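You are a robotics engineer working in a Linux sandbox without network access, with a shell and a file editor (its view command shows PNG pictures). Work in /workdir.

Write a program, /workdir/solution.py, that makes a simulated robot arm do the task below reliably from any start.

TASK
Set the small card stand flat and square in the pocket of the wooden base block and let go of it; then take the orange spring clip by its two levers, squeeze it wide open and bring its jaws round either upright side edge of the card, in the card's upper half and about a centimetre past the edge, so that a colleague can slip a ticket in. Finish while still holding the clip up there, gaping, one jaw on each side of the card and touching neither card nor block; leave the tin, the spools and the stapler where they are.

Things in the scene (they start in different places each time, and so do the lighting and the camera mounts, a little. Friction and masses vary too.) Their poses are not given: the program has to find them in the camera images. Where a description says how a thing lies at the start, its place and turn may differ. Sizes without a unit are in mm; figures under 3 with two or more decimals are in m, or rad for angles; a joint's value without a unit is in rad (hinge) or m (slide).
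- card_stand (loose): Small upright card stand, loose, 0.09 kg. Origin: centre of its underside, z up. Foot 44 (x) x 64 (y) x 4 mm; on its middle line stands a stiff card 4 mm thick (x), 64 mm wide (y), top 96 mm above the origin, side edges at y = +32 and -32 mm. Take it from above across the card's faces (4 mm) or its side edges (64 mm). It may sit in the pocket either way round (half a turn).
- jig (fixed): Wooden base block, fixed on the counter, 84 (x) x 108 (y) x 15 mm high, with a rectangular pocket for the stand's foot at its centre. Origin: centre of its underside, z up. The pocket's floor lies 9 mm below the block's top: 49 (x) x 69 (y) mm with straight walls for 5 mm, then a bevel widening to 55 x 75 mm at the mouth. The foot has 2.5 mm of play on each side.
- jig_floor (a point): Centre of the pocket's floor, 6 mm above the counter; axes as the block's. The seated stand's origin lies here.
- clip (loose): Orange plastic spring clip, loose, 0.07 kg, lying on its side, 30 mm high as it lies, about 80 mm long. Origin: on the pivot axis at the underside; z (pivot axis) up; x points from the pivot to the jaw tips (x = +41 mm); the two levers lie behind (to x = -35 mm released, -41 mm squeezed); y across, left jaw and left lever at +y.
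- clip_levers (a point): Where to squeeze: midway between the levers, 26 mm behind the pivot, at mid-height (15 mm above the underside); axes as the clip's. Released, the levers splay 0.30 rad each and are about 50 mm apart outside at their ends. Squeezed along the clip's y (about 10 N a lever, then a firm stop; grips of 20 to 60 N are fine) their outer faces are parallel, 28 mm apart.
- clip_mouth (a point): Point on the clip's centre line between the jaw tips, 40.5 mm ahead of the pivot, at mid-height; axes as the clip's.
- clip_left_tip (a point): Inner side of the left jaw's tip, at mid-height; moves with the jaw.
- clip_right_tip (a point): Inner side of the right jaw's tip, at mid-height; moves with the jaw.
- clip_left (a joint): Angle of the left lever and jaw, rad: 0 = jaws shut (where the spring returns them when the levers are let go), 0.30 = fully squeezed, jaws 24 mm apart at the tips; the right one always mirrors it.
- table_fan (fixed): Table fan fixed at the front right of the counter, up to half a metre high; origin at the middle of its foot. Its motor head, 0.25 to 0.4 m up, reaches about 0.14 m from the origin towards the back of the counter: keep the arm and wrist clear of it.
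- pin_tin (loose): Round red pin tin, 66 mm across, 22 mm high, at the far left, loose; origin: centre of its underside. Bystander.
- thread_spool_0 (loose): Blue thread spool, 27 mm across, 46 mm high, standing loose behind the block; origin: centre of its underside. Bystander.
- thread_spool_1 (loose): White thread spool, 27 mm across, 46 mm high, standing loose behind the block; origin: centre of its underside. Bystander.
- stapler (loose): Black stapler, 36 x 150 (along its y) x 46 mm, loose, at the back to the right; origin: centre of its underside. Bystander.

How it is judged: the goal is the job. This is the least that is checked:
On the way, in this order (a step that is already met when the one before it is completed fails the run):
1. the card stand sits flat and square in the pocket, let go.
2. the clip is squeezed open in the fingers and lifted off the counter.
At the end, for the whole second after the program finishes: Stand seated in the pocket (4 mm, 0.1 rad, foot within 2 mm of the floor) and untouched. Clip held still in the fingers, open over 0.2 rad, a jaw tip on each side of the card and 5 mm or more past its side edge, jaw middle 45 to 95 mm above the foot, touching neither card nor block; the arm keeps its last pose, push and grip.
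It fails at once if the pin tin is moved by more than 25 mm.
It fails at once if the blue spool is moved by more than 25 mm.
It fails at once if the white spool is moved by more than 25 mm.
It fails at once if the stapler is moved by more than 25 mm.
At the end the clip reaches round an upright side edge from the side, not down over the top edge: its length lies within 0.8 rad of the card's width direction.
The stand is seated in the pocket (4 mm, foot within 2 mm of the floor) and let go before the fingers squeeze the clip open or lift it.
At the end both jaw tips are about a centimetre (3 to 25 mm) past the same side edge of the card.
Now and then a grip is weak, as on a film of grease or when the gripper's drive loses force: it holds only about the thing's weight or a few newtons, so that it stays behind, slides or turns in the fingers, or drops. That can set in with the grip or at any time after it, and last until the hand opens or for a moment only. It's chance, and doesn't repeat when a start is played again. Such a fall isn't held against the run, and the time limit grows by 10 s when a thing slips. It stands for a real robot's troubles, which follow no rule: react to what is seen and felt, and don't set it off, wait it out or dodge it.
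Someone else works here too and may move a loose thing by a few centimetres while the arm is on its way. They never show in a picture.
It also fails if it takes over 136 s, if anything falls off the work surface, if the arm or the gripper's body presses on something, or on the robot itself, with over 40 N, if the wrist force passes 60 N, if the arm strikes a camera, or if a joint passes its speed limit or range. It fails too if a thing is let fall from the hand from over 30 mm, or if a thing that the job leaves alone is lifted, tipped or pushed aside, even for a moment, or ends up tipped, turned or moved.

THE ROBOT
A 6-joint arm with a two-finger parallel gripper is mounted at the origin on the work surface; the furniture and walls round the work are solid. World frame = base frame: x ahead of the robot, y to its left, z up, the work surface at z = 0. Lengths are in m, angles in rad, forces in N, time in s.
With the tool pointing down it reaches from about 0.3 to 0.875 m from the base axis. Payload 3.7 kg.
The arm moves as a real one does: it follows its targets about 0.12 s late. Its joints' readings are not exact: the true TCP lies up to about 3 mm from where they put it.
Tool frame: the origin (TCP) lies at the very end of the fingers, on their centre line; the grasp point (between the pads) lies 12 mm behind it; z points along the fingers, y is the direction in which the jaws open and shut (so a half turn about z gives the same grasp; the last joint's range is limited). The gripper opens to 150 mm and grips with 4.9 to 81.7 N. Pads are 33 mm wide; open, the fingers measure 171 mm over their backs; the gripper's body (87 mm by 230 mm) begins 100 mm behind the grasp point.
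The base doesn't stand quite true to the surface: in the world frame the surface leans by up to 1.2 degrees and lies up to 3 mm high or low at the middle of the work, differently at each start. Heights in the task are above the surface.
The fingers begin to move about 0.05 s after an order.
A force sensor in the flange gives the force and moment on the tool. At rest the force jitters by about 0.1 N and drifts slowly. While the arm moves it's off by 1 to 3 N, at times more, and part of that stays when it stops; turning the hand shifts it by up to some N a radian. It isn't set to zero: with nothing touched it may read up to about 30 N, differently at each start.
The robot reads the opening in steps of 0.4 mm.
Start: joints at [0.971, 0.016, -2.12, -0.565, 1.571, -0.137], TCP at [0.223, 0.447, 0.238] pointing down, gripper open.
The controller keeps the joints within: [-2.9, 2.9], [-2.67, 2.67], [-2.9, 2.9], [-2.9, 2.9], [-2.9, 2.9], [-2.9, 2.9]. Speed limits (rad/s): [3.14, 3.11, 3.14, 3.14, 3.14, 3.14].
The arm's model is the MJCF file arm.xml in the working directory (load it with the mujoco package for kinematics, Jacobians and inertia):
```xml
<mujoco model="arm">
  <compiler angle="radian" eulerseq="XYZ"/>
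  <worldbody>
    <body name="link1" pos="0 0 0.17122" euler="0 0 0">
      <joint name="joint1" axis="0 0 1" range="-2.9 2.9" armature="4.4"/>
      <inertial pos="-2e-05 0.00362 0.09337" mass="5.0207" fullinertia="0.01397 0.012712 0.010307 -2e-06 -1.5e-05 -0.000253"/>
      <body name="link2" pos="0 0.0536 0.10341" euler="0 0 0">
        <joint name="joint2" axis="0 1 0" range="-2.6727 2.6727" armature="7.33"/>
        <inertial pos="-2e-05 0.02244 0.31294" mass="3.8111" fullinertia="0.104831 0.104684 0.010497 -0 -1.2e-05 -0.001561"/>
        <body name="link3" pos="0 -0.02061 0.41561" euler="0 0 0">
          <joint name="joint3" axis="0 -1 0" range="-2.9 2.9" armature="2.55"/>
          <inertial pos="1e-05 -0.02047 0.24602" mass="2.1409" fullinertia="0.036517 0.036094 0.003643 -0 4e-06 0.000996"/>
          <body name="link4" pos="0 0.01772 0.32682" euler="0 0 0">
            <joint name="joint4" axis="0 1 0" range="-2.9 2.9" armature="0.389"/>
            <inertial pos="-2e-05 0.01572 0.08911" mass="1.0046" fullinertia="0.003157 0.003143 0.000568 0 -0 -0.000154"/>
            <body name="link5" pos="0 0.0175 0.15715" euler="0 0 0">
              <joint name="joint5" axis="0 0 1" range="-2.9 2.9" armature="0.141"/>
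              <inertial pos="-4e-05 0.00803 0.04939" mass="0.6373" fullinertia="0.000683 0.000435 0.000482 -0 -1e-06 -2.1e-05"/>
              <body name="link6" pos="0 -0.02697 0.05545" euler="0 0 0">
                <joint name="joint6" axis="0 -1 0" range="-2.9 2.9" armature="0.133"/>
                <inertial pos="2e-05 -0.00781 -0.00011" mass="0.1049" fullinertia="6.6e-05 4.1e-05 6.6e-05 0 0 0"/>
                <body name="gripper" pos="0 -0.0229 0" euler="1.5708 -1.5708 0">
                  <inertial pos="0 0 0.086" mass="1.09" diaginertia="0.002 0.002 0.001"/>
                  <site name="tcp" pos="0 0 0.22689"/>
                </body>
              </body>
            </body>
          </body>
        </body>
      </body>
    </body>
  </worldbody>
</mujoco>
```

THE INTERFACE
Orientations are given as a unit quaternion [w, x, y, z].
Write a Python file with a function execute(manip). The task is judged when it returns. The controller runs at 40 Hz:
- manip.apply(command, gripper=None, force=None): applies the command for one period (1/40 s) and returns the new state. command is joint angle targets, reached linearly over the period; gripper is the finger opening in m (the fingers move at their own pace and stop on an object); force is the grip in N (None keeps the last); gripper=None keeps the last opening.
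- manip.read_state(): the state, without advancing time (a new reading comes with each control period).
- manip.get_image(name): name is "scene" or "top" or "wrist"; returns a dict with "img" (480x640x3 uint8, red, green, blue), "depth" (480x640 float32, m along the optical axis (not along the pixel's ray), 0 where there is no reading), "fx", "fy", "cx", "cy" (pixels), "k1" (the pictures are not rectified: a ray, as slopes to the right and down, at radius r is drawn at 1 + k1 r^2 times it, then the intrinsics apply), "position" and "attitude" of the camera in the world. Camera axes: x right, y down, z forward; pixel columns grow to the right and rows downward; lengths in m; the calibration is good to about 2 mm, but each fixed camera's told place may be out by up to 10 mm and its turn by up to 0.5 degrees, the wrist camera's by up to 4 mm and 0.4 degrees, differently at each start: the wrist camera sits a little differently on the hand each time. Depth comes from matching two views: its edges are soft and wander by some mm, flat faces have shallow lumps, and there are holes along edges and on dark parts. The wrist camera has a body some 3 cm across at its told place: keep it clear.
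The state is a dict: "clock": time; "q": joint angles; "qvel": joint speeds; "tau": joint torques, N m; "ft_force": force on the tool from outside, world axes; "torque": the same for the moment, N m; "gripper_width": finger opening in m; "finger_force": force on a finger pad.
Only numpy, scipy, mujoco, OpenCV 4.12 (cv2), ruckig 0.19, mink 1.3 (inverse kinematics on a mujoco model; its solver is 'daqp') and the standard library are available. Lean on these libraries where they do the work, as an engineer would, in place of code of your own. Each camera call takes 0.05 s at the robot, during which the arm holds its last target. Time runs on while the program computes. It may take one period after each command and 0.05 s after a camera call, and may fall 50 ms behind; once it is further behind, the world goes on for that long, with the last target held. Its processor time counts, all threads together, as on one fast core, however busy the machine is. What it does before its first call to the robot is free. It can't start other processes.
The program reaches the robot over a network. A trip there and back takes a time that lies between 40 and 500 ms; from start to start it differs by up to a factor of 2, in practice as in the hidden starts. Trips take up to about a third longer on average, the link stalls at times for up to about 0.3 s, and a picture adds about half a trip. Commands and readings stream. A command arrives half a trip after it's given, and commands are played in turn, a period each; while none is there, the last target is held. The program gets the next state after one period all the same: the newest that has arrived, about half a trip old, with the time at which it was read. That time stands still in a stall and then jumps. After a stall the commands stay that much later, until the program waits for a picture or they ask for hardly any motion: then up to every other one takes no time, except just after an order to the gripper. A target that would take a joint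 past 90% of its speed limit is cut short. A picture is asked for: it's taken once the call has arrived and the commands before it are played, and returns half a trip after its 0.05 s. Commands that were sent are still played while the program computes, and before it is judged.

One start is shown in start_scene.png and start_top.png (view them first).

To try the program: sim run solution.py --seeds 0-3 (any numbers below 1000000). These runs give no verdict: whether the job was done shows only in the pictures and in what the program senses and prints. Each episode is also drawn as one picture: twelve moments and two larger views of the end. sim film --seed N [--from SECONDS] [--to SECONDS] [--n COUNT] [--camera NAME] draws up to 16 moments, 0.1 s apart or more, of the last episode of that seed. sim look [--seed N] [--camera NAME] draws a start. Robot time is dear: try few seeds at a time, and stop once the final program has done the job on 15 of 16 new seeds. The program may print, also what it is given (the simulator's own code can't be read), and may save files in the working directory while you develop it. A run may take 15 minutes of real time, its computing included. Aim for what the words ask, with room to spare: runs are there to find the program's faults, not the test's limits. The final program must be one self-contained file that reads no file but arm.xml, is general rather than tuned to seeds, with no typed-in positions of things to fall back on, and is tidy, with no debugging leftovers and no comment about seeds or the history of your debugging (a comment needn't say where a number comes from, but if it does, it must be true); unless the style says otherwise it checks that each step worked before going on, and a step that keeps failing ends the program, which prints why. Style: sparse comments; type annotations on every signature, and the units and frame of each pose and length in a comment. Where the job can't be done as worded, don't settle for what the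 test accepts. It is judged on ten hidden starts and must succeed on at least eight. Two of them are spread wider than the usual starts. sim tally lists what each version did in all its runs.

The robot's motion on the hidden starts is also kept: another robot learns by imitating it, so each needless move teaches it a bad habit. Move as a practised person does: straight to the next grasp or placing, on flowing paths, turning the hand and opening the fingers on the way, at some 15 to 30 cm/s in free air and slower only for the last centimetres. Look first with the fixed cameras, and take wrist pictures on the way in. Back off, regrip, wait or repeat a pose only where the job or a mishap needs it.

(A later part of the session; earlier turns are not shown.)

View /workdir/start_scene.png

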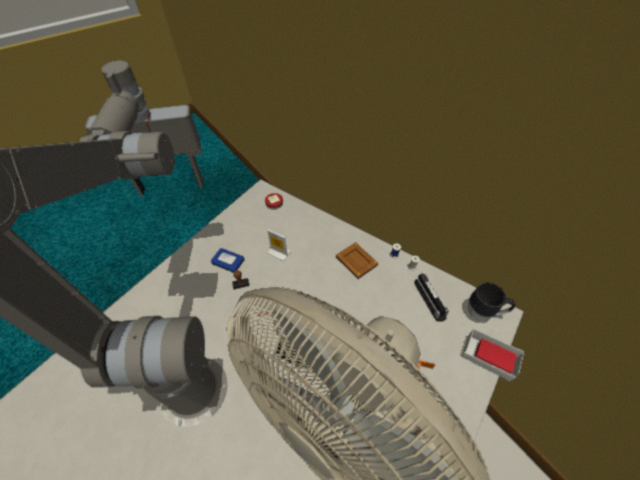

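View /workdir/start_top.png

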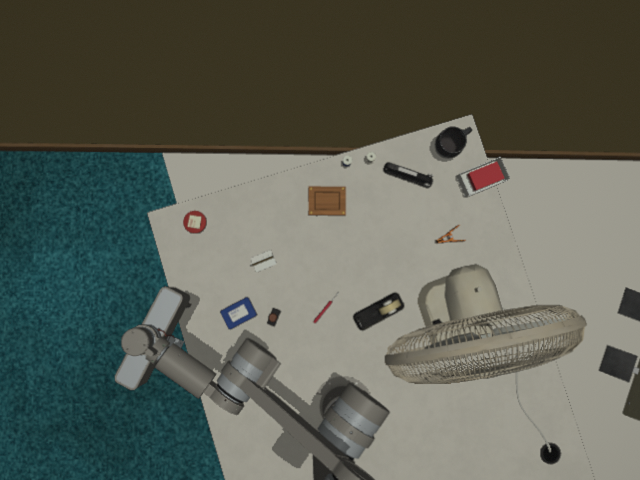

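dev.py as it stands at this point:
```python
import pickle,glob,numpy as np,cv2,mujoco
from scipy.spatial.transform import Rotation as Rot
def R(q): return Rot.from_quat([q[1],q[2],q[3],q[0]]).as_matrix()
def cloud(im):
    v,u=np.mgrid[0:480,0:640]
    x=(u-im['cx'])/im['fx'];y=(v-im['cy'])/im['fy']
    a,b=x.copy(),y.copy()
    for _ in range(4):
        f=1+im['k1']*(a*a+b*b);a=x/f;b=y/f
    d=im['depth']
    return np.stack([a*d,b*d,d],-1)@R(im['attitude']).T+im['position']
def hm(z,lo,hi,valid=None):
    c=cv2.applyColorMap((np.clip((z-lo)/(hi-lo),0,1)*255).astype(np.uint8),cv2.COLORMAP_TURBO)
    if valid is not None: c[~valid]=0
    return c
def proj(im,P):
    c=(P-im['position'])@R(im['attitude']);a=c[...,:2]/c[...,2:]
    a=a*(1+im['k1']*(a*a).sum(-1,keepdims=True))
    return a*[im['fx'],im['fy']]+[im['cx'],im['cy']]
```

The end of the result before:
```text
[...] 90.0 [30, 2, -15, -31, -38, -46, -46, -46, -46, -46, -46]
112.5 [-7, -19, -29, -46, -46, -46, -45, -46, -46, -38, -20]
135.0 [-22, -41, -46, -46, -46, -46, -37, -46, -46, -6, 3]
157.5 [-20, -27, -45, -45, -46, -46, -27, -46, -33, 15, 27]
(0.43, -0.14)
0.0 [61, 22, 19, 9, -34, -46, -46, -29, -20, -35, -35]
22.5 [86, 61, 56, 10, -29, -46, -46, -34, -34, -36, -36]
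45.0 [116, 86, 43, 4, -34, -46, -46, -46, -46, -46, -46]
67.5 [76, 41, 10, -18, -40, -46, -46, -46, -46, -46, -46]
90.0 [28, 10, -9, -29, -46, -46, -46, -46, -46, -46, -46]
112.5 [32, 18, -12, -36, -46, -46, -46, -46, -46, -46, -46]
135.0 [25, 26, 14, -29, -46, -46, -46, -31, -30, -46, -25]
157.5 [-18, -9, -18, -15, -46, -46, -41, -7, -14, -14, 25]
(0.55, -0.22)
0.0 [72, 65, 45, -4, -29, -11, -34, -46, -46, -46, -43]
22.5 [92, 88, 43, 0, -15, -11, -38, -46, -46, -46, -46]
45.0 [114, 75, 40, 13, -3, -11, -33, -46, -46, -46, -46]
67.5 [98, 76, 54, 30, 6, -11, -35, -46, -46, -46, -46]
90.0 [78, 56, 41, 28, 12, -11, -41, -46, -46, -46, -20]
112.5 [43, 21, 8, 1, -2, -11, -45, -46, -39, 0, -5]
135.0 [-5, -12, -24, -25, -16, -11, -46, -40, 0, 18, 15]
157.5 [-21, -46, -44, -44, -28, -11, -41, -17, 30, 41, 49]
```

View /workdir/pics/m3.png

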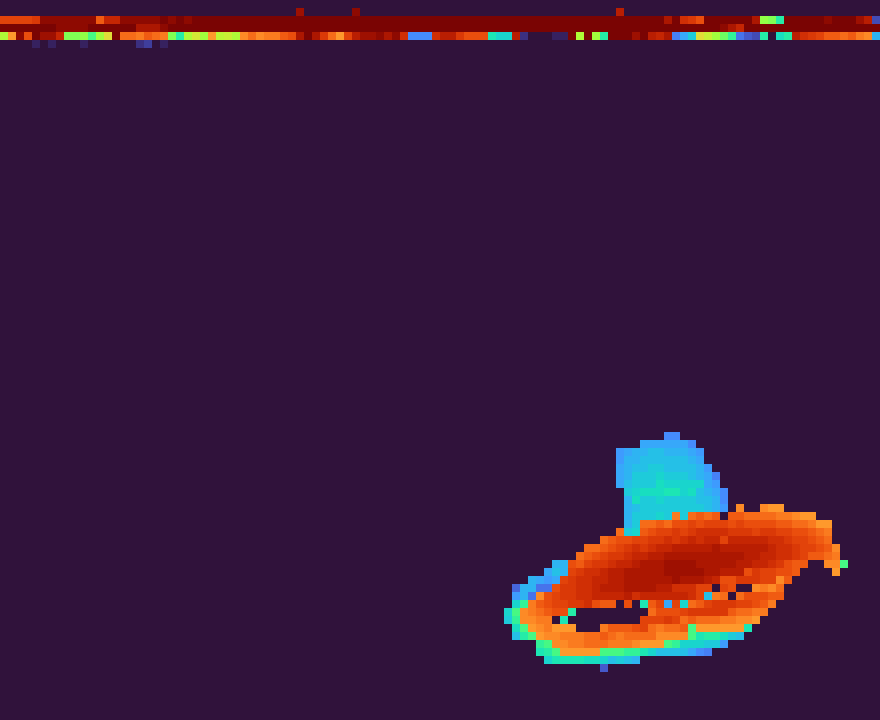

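```bash
cd /workdir; mkdir -p src; cat > src/a_base.py <<'E'
"""Seat the card stand in the block's pocket, then hold the spring clip open round the card's edge.

Lengths are in m, angles in rad, forces in N. A pose is a 4x4 matrix; poses and points are in the
world frame unless a comment says otherwise. A stance is the 7-vector in which paths are planned:
TCP position (m, world), tool z axis (world) and the last joint's angle (rad).
"""
from collections.abc import Callable, Sequence
from dataclasses import dataclass
from itertools import product
from typing import Any

import cv2
import mujoco
import numpy as np
from scipy import ndimage
from scipy.optimize import least_squares
from scipy.spatial.transform import Rotation

Array = np.ndarray
State = dict[str, Any]

PERIOD = 1 / 40
UP = np.array([0.0, 0.0, 1.0])


class Failure(Exception):
    """A step that cannot be completed."""


# ---------------------------------------------------------------- geometry

def pose(xyz: Sequence[float] = (0, 0, 0), yaw: float = 0.0, pitch: float = 0.0, roll: float = 0.0) -> Array:
    """A shift (m, parent frame), then turns about z, the new y and the new x."""
    result = np.eye(4)
    result[:3, :3] = Rotation.from_euler("ZYX", [yaw, pitch, roll]).as_matrix()
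    result[:3, 3] = xyz
    return result


def inverse(frame: Array) -> Array:
    result = np.eye(4)
    result[:3, :3] = frame[:3, :3].T
    result[:3, 3] = -frame[:3, 3] @ frame[:3, :3]
    return result


def transform(frame: Array, points: Array) -> Array:
    """Points (m) given in `frame`, expressed in its parent frame."""
    return np.asarray(points) @ frame[:3, :3].T + frame[:3, 3]


def shifted(frame: Array, offset: Sequence[float]) -> Array:
    """`frame` moved by `offset` (m, parent frame)."""
    result = frame.copy()
    result[:3, 3] += offset
    return result


def heading(frame: Array) -> float:
    return float(np.arctan2(frame[1, 0], frame[0, 0]))


def wrap(angle: float, period: float = 2 * np.pi) -> float:
    return (angle + period / 2) % period - period / 2


def unit(vectors: Array) -> Array:
    return vectors / np.linalg.norm(vectors, axis=-1, keepdims=True)


def lattice(*axes: Sequence[float]) -> Array:
    return np.array(list(product(*axes)), float)


# ---------------------------------------------------------------- kinematics

class Arm:
    """Forward kinematics from the model, and closed-form inverse kinematics for whole batches of stances."""

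    def __init__(self) -> None:
        self.model = mujoco.MjModel.from_xml_path("arm.xml")
        self.data = mujoco.MjData(self.model)
        link = self.model.body_pos[1:]  # m, each in its parent link's frame
        self.shoulder = link[0, 2] + link[1, 2]
        self.upper, self.fore, self.tube = link[2, 2], link[3, 2], link[4, 2] + link[5, 2]
        self.side = link[1:5, 1].sum()
        self.hand = self.model.site_pos[0, 2] - link[5, 1] - link[6, 1]
        self.limit = self.model.jnt_range[:, 1] - 0.03

    def tcp(self, q: Array) -> Array:
        self.data.qpos[:] = q
        mujoco.mj_kinematics(self.model, self.data)
        result = pose(self.data.site_xpos[0])
        result[:3, :3] = self.data.site_xmat[0].reshape(3, 3)
        return result

    def skeleton(self, stances: Array) -> dict[str, Array]:
        """Joint angles, joint centres (m, world) and link axes for stances of shape (n, 7)."""
        z = unit(stances[:, 3:6])
        wrist = stances[:, :3] - self.hand * z
        q1 = np.arctan2(wrist[:, 1], wrist[:, 0]) - np.arcsin(
            np.minimum(self.side / np.hypot(wrist[:, 0], wrist[:, 1]), 1))
        out = np.stack([np.cos(q1), np.sin(q1), 0 * q1], -1)
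        left = np.stack([-out[:, 1], out[:, 0], 0 * q1], -1)

        def along(angle: Array) -> Array:
            return np.sin(angle)[:, None] * out + np.cos(angle)[:, None] * UP

        tilt = np.arctan2(-z[:, 2], (z * out).sum(-1))
        tube = along(tilt)
        joint4 = wrist - self.tube * tube - self.side * left
        ahead, above = (joint4 * out).sum(-1), joint4[:, 2] - self.shoulder
        span = np.hypot(ahead, above)
        bend = (span**2 - self.upper**2 - self.fore**2) / (2 * self.upper * self.fore)
        q3 = -np.arccos(np.clip(bend, -1, 1))
        q2 = np.arctan2(ahead, above) + np.arctan2(self.fore * np.sin(q3), self.upper + self.fore * np.cos(q3))
        q = np.stack([q1, q2, q3, tilt - q2 + q3, np.arccos(-(z * left).sum(-1)), stances[:, 6]], -1)
        x = np.cos(q[:, 5:]) * tube + np.sin(q[:, 5:]) * np.cross(z, tube)
        return dict(q=q, valid=(bend < 0.95) & (np.abs(q) <= self.limit).all(-1), left=left, tube=tube,
                    elbow=self.shoulder * UP + self.upper * along(q2), joint4=joint4,
                    axes=np.stack([x, np.cross(z, x), z], 1))

    def stance(self, tool: Array) -> Array:
        result = np.r_[tool[:3, 3], tool[:3, 2], 0.0]
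        x, y, _ = self.skeleton(result[None])["axes"][0]
        result[6] = np.arctan2(tool[:3, 0] @ y, tool[:3, 0] @ x)
        return result

    def tool(self, stance: Array) -> Array:
        result = pose(stance[:3])
        result[:3, :3] = self.skeleton(stance[None])["axes"][0].T
        return result


# ---------------------------------------------------------------- pictures

class Picture:
    """One colour and depth picture with its camera's pose."""

    def __init__(self, raw: dict[str, Any]) -> None:
        self.rgb, self.depth, self.k1 = raw["img"], raw["depth"], raw["k1"]
        self.focal, self.centre = np.array([raw["fx"], raw["fy"]]), np.array([raw["cx"], raw["cy"]])
        self.camera = pose(raw["position"])
        self.camera[:3, :3] = Rotation.from_quat(np.roll(raw["attitude"], -1)).as_matrix()

    def project(self, points: Array) -> Array:
        """Pixel (column, row) of points (m, world)."""
        local = transform(inverse(self.camera), points)
        slope = local[..., :2] / local[..., 2:]
        return slope * (1 + self.k1 * (slope**2).sum(-1, keepdims=True)) * self.focal + self.centre

    def cloud(self, step: int = 1) -> Array:
        """Point (m, world) of every `step`-th pixel; NaN where there is no depth."""
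        rows, columns = np.mgrid[:self.depth.shape[0]:step, :self.depth.shape[1]:step]
        u, v = (columns - self.centre[0]) / self.focal[0], (rows - self.centre[1]) / self.focal[1]
        drawn = u * u + v * v
        scale = 1 + self.k1 * drawn / (1 + self.k1 * drawn) ** 2
        depth = np.where(self.depth > 0, self.depth, np.nan)[::step, ::step]
        return transform(self.camera, np.stack([u / scale * depth, v / scale * depth, depth], -1))


def sample(image: Array, pixels: Array, outside: float = 0.0) -> Array:
    """Bilinear values of `image` at a 2-D array of pixels (column, row)."""
    return cv2.remap(image, pixels.astype(np.float32), None, cv2.INTER_LINEAR, borderValue=(outside,) * 3)

E
cat > t3.py <<'E'
exec(open('src/a_base.py').read())
import pickle,glob,time
from dev import hm
A=Arm();q=np.array([.3,.4,-1.7,-.3,1.3,2.]);T=A.tcp(q);s=A.stance(T);print(A.skeleton(s[None])['q'],np.abs(A.tool(s)-T).max())
CELL=.0025
X,Y=np.meshgrid(np.arange(.2,.85,CELL),np.arange(-.45,.6,CELL),indexing='ij')
def search(score_map, template, turns, mask=None):
    a=np.arange(-24,25)*CELL;u,v=np.meshgrid(a,a,indexing='ij');best=[]
    for t in turns:
        k=template(u*np.cos(t)+v*np.sin(t),v*np.cos(t)-u*np.sin(t)).astype(np.float32)
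        best.append(cv2.filter2D(score_map,-1,k))
    best=np.array(best);S=best.max(0)*(1 if mask is None else mask);i,j=np.unravel_index(S.argmax(),S.shape);s=S[i,j]
    S2=np.where(np.hypot(X-X[i,j],Y-Y[i,j])>.05,S,0);k=np.unravel_index(S2.argmax(),S.shape)
    return np.round([X[i,j],Y[i,j],turns[best[:,i,j].argmax()],s,S2.max(),X[k],Y[k]],3).tolist()
def contrast(a,b): return a/a.sum()-b/b.sum()
def clipT(x,y):
    d=np.abs(np.abs(y)-(.0125-.3*x))*.955
    return contrast((d<.003)&(x>-.035)&(x<.041),(d>.006)&(d<.016)&(x>-.045)&(x<.052))
def blockT(x,y):
    d=np.maximum(abs(x)-.042,abs(y)-.054)
    return contrast(d<0,(d>0)&(d<.006))
def standT(x,y):
    d=np.hypot(x,np.maximum(abs(y)-.028,0))
    return contrast(d<.005,(d>.014)&(d<.022))
out=[]
for f in sorted(glob.glob('data/p_*')):
    d=pickle.load(open(f,'rb'));t0=time.time();p=Picture(d['top']);P=p.cloud()
    uv=p.project(np.stack([X,Y,X*0+.015],-1))
    z=sample(P[...,2].astype(np.float32),uv,np.nan)
    flat=abs(z)<.05;z-=np.median(z[flat])
    rgb=sample(p.rgb,uv).astype(np.float32);rgb/=np.median(rgb[flat],0)
    r,g,b=rgb.transpose(2,0,1)
    warm=np.clip(np.minimum(r-g,2*(g-b))/(r+g+b+.1)*8,0,1)*(np.nan_to_num(z)>-.05)
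    tall=np.where(np.isnan(z)|(z<-.04),1,np.clip(z/.05,0,1)).astype(np.float32)
    pale=cv2.blur((rgb.min(-1)>.6).astype(np.float32),(13,13))
    print(search(warm,blockT,np.arange(-.5,.5,1/18)*np.pi),search(warm,clipT,np.arange(32)*np.pi/16),search(tall,standT,np.arange(16)*np.pi/16,np.clip(pale*2,0,1)),round(time.time()-t0,2))
    out.append((np.dstack([tall*.5,warm,warm])*255).astype(np.uint8)[::-1,::-1])
cv2.imwrite('pics/m.png',np.vstack([np.hstack(out[i:i+4]) for i in range(0,12,4)]))
E
python t3.py
```

View /workdir/pics/m.png

```text
[[ 0.30000011  0.40000017 -1.70000219 -0.3000058   1.2999985   2.00000286]] 6.661338147750939e-16
[0.518, 0.065, -0.349, 0.747, 0.262, 0.5, 0.018] [0.548, -0.14, 5.89, 0.837, 0.338, 0.485, 0.053] [0.498, 0.333, 2.749, 0.65, 0.62, 0.633, -0.445] 1.01
[0.573, 0.083, 0.0, 0.724, 0.265, 0.573, 0.133] [0.56, -0.122, 4.712, 0.825, 0.335, 0.555, 0.118] [0.445, 0.305, 1.767, 0.83, 0.608, 0.213, -0.192] 0.84
[0.408, 0.13, 0.524, 0.811, 0.286, 0.43, 0.085] [0.533, -0.215, 2.16, 0.723, 0.369, 0.403, 0.168] [0.565, 0.313, 2.553, 0.86, 0.639, 0.73, -0.325] 1.05
[0.5, 0.033, -0.524, 0.817, 0.257, 0.475, -0.012] [0.648, -0.025, 4.909, 0.846, 0.355, 0.53, 0.058] [0.618, -0.45, 1.571, 0.725, 0.717, 0.515, 0.3] 1.02
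[0.528, 0.058, -0.175, 0.635, 0.225, 0.535, 0.108] [0.515, 0.275, 0.393, 0.516, 0.293, 0.508, 0.09] [0.583, -0.162, 2.945, 0.838, 0.758, 0.2, 0.268] 1.22
[0.59, 0.083, -0.175, 0.812, 0.284, 0.6, 0.133] [0.533, 0.32, 3.534, 0.634, 0.357, 0.735, 0.025] [0.48, -0.25, 1.374, 0.864, 0.665, 0.595, -0.44] 1.05
[0.495, 0.103, -0.349, 0.785, 0.267, 0.475, 0.055] [0.613, -0.202, 1.374, 0.86, 0.359, 0.49, 0.063] [0.575, 0.235, 2.749, 0.921, 0.592, 0.593, -0.44] 0.83
[0.443, 0.113, -0.349, 0.776, 0.273, 0.458, 0.163] [0.468, -0.037, 0.0, 0.708, 0.342, 0.41, 0.093] [0.618, -0.45, 1.571, 0.821, 0.756, 0.588, 0.235] 0.87
[0.47, 0.053, -0.349, 0.731, 0.251, 0.488, 0.1] [0.475, -0.207, 0.589, 0.848, 0.318, 0.485, 0.02] [0.435, 0.28, 1.178, 0.748, 0.717, 0.2, 0.273] 1.04
[0.503, 0.158, 0.349, 0.791, 0.288, 0.753, -0.45] [0.37, 0.423, 1.374, 0.706, 0.399, 0.848, -0.322] [0.615, -0.45, 1.571, 0.795, 0.793, 0.525, -0.285] 1.27
[0.495, 0.035, 0.349, 0.772, 0.273, 0.51, -0.015] [0.375, 0.428, 3.731, 0.728, 0.359, 0.503, 0.075] [0.64, -0.21, 0.589, 0.791, 0.717, 0.615, -0.45] 1.19
[0.525, 0.003, -0.524, 0.761, 0.251, 0.5, -0.042] [0.458, 0.21, 4.32, 0.785, 0.341, 0.515, 0.04] [0.59, -0.147, 0.589, 0.816, 0.773, 0.2, 0.26] 1.24
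```

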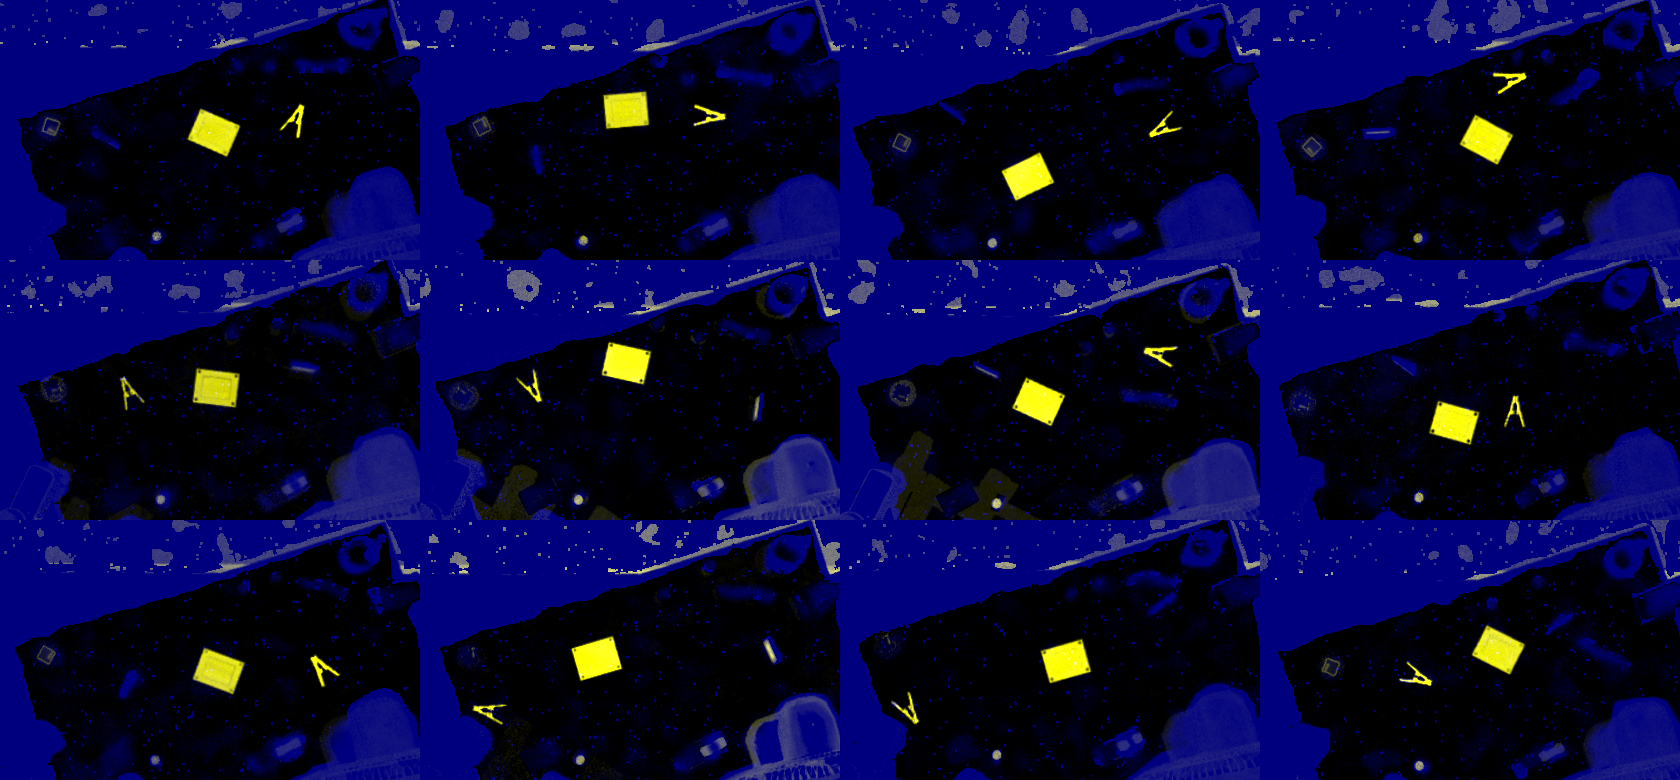

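```bash
cd /workdir; (cat src/a_base.py; sed -n '/^CELL/,/^out=/p' t3.py | sed 's/cv2.filter2D(score_map,-1,k)/cv2.filter2D(score_map,-1,k,borderType=cv2.BORDER_REPLICATE)/'; cat <<'E'
import pickle,time
def execute(manip):
    A=Arm();raw=manip.get_image('top');p=Picture(raw);P=p.cloud();rec=[]
    uv=p.project(np.stack([X,Y,X*0+.015],-1))
    z=sample(P[...,2].astype(np.float32),uv,np.nan)
    flat=abs(z)<.05;z-=np.median(z[flat])
    rgb=sample(p.rgb,uv).astype(np.float32);rgb/=np.median(rgb[flat],0)
    r,g,b=rgb.transpose(2,0,1)
    warm=np.clip(np.minimum(r-g,2*(g-b))/(r+g+b+.1)*8,0,1)*(np.nan_to_num(z)>-.05)
    tall=np.where(np.isnan(z)|(z<-.04),1,np.clip(z/.05,0,1)).astype(np.float32)
    pale=cv2.blur((rgb.min(-1)>.6).astype(np.float32),(13,13))
    B,C,S=search(warm,blockT,np.arange(-.5,.5,1/18)*np.pi),search(warm,clipT,np.arange(32)*np.pi/16),search(tall,standT,np.arange(16)*np.pi/16,np.clip(pale*2,0,1)*(X>.3)*(Y>-.38))
    print(B,C,S,manip.read_state()['clock'])
    cur=A.stance(A.tcp(manip.read_state()['q']))
    def go(T,w,name=None):
        nonlocal cur
        s=A.stance(T);s[6]=np.clip(s[6],-2.8,2.8);n=int(40*max(np.linalg.norm(s[:3]-cur[:3])/.17,abs(s[6]-cur[6])/1.2,.8))
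        u=np.linspace(0,1,n)[:,None];u=u**3*(10-15*u+6*u*u)
        for q in A.skeleton(cur+u*(s-cur))['q']: st=manip.apply(q,w)
        cur=s
        if name: rec.append((name,manip.get_image('wrist'),manip.read_state(),T))
    def tool(o,z,yaw,back=0,pitch=0): return pose([o[0],o[1],z],yaw)@pose([-back,0,0],0,pitch,np.pi)
    sy=wrap(S[2]+np.pi/2-.5,np.pi)+.5
    go(tool(S,.125,sy,.03),.05,'stand')
    go(tool(S,.125,sy+1.57*(1 if sy<.5 else -1),.03),.09,'stand_edge')
    go(tool(B,.125,B[2]+1.57),.004)
    go(tool(B,.11,B[2]+1.57),.004,'block')
    go(tool(C,.125,C[2],.05),.066)
    go(tool(C,.065,C[2],.05),.066,'clip')
    pickle.dump((raw,rec,B,C,S),open(f'data/w_{time.time():.3f}.pkl','wb'))
E
) > probe2.py; sim run probe2.py --seeds 32,52,46 ; python -c "
from dev import *
for k,f in enumerate(sorted(glob.glob('data/w_*'))):
    rec=pickle.load(open(f,'rb'))[1]
    cv2.imwrite(f'pics/w{k}.png',np.vstack([np.hstack([r[1]['img'][...,::-1] for r in rec]),np.hstack([hm(cloud(r[1])[...,2],-.01,.11,r[1]['depth']>0) for r in rec])]))
cv2.imwrite('pics/m.png',np.vstack([cv2.imread(f'pics/w{k}.png') for k in range(2)]))
"
```

View /workdir/pics/m.png

```text
seed 32: ran (16.2 s, 0.12 s of it while the program computed)
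  peaks (forces smoothed over 0.04 s; joint_speed as a share of its limit): {'wrist_N': 0.83, 'joint_speed': 0.72}
  printed:
    [0.505, 0.208, -0.175, 0.823, 0.292, 0.498, 0.158] [0.478, 0.358, 4.909, 0.662, 0.356, 0.485, 0.173] [0.66, -0.07, 0.393, 0.83, 0.531, 0.645, -0.325] 0.5667
seed 52: ran (14.12 s, 0.14 s of it while the program computed)
  peaks (forces smoothed over 0.04 s; joint_speed as a share of its limit): {'wrist_N': 0.83, 'joint_speed': 0.72}
  printed:
    [0.455, -0.03, -0.524, 0.754, 0.243, 0.48, 0.015] [0.648, -0.082, 3.731, 0.894, 0.332, 0.423, -0.052] [0.503, 0.228, 2.749, 0.821, 0.551, 0.628, -0.362] 0.55
seed 46: stopped at 11.67 s: the arm or the gripper's body pressed on something with over 40 N (arm forearm on table_fan_c0) (11.67 s, 0.16 s of it while the program computed)
  peaks (forces smoothed over 0.04 s; joint_speed as a share of its limit): {'wrist_N': 2.69, 'joint_speed': 0.72}
  printed:
    [0.545, -0.035, 0.175, 0.742, 0.276, 0.553, -0.085] [0.513, -0.28, 0.196, 0.792, 0.346, 0.528, 0.0] [0.508, 0.38, 0.393, 0.859, 0.779, 0.645, -0.355] 0.6583
seed 32 drawn, picture: /workdir/pics/film_15_32.png
seed 46 drawn, picture: /workdir/pics/film_15_46.png
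seed 52 drawn, picture: /workdir/pics/film_15_52.png
3 run
```

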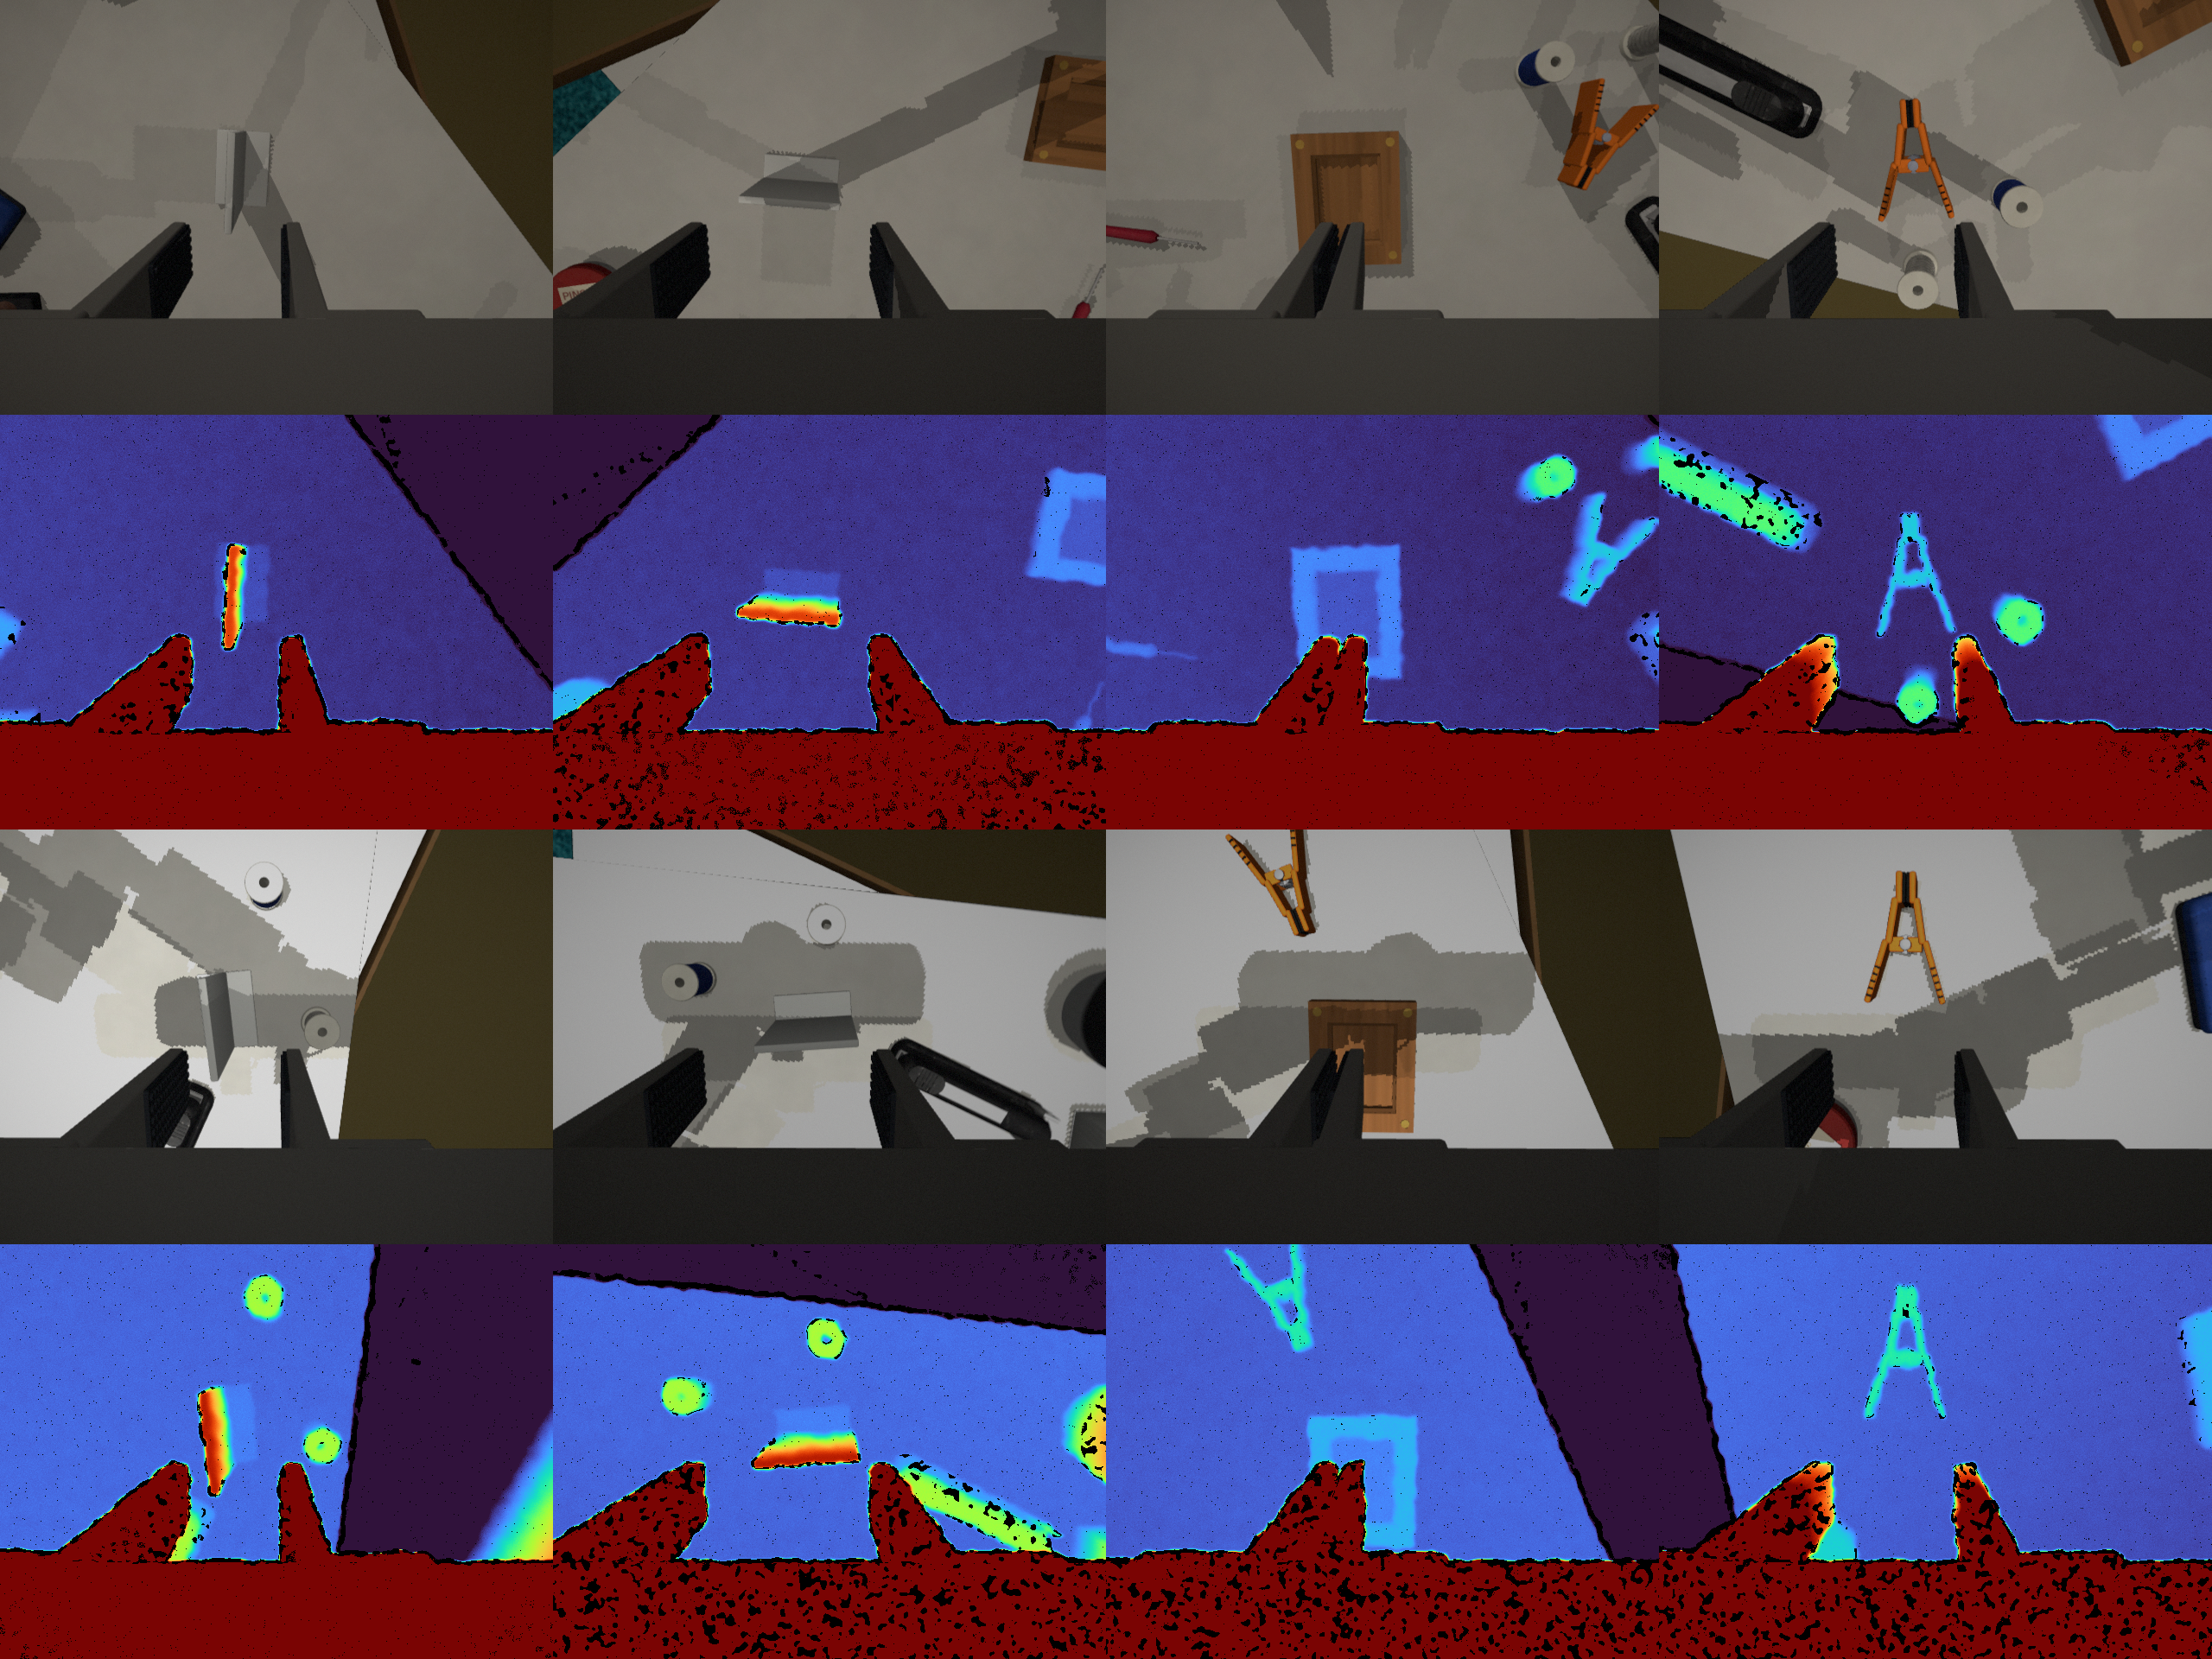

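View /workdir/pics/film_15_46.png

```bash
cd /workdir; cat > t4.py <<'E'
exec(open('src/a_base.py').read())
import pickle,glob
A=Arm();rows=[]
for f in sorted(glob.glob('data/w_*')):
    rec=pickle.load(open(f,'rb'))[1];r=[]
    for name,raw,st,T in rec:
        p=Picture(raw);H=A.tcp(st['q']);M=inverse(H)@p.camera;print(name,M[:3,3].round(5),Rotation.from_matrix(M[:3,:3]).as_rotvec().round(4),(H-T)[:3,3].round(4),st['gripper_width'])
        P=p.cloud(2).reshape(-1,3);P=P[abs(P[:,2])<.02];k=np.ones(len(P),bool)
        for th in(.006,.003,.002,.002):
            c=np.linalg.lstsq(np.c_[P[k,:2]-[.5,.1],np.ones(k.sum())],P[k,2],rcond=None)[0];e=np.c_[P[:,:2]-[.5,.1],np.ones(len(P))]@c-P[:,2];k=abs(e)<th
        print('   plane',c.round(4),e[k].std().round(5))
        if name=='stand_edge':continue
        im=cv2.resize((255*(p.rgb[...,::-1]/255)**.55).astype(np.uint8)[30:390,180:400],None,fx=3,fy=3,interpolation=cv2.INTER_CUBIC)
        w=st['gripper_width']/2
        for x,y,z in product([-.0165,.0165],[-w-.0105,-w,w,w+.0105],[0,-.03]):
            u=(p.project(transform(H,[x,y,z]))-[180,30]+.5)*3;cv2.circle(im,tuple(u.astype(int)),2,(0,0,255) if z==0 else (0,255,0),-1)
        r.append(im)
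    rows.append(np.hstack(r))
cv2.imwrite('pics/m.png',np.vstack(rows))
E
python t4.py
```

View /workdir/pics/m.png

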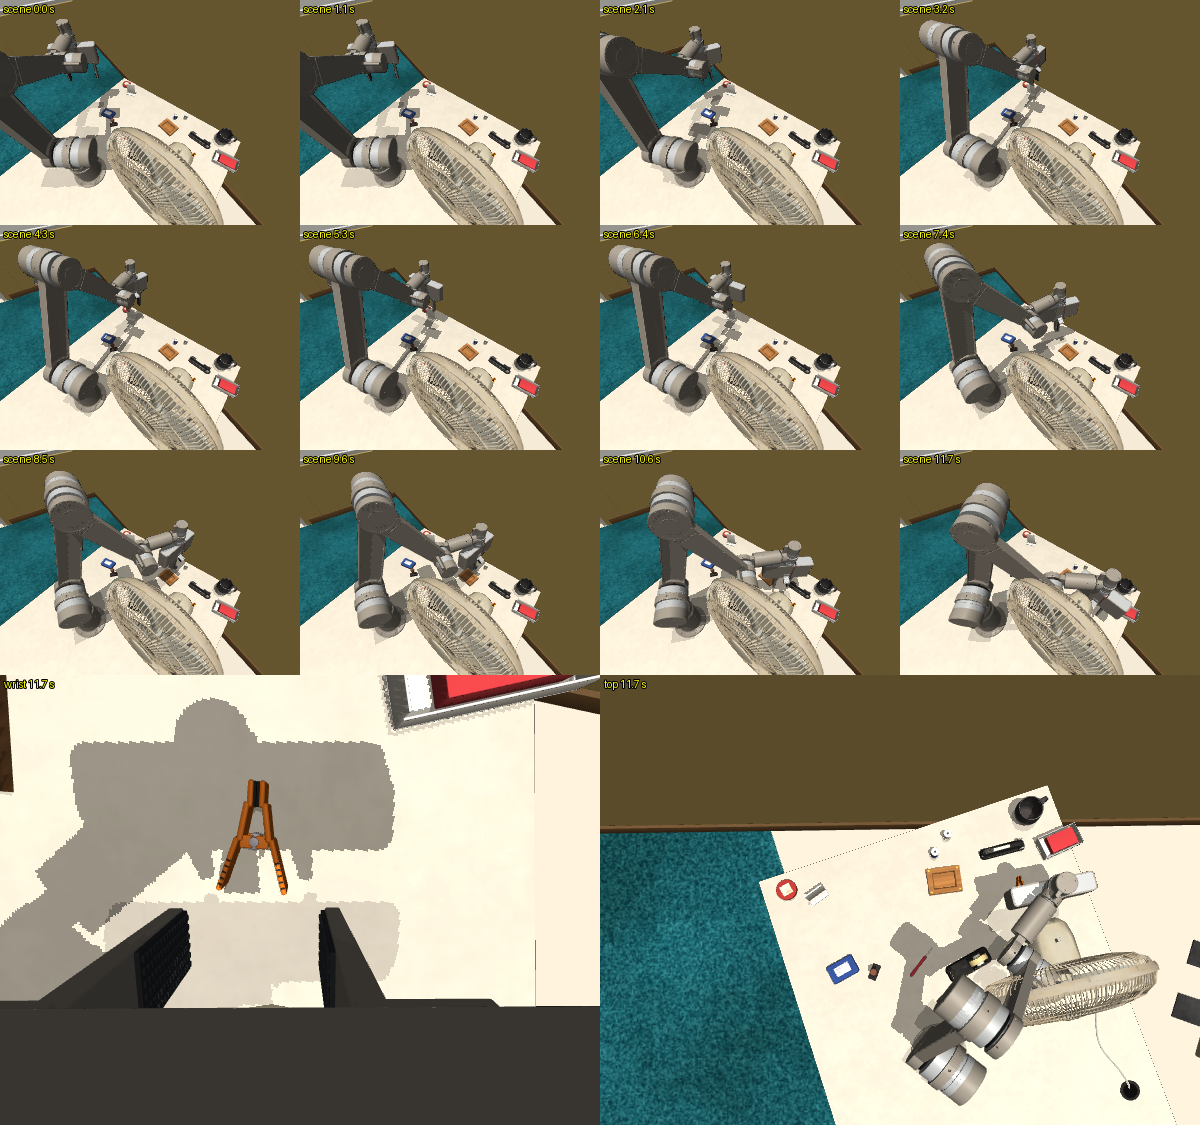

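```text
stand [ 0.06559  0.02281 -0.20698] [-0.1609 -0.1632  1.5651] [-0.0002  0.0003  0.0003] 0.050126000000000004
   plane [-0.0074  0.0003 -0.004 ] 0.00075
stand_edge [ 0.06644  0.02266 -0.2071 ] [-0.1612 -0.161   1.5495] [ 0.0005 -0.0004  0.0002] 0.090015
   plane [-0.004   0.0034 -0.0043] 0.00075
block [ 0.06561  0.02315 -0.20697] [-0.1604 -0.1637  1.5638] [ 0.  0. -0.] 0.003883
   plane [-0.0091  0.0007 -0.0051] 0.00074
clip [ 0.0658   0.02337 -0.20753] [-0.1609 -0.1594  1.5643] [-0.      0.     -0.0002] 0.066011
   plane [-0.0037 -0.0015 -0.0058] 0.00071
stand [ 0.06596  0.02316 -0.20702] [-0.161  -0.1626  1.5648] [-0.0001  0.0001  0.0001] 0.050126000000000004
   plane [ 0.0035 -0.0056  0.0033] 0.00075
stand_edge [ 0.06606  0.02302 -0.20611] [-0.1623 -0.163   1.5472] [-0.0001 -0.0005 -0.0005] 0.090015
   plane [ 0.0069 -0.0004  0.0037] 0.00075
block [ 0.06556  0.02319 -0.20725] [-0.1606 -0.1636  1.5639] [ 0.  0. -0.] 0.003883
   plane [ 0.0058 -0.0026  0.0037] 0.00073
clip [ 0.06576  0.02352 -0.20753] [-0.1625 -0.1587  1.5644] [-0.0001 -0.0001 -0.0005] 0.066011
   plane [ 0.016  -0.0045  0.0048] 0.00071
```

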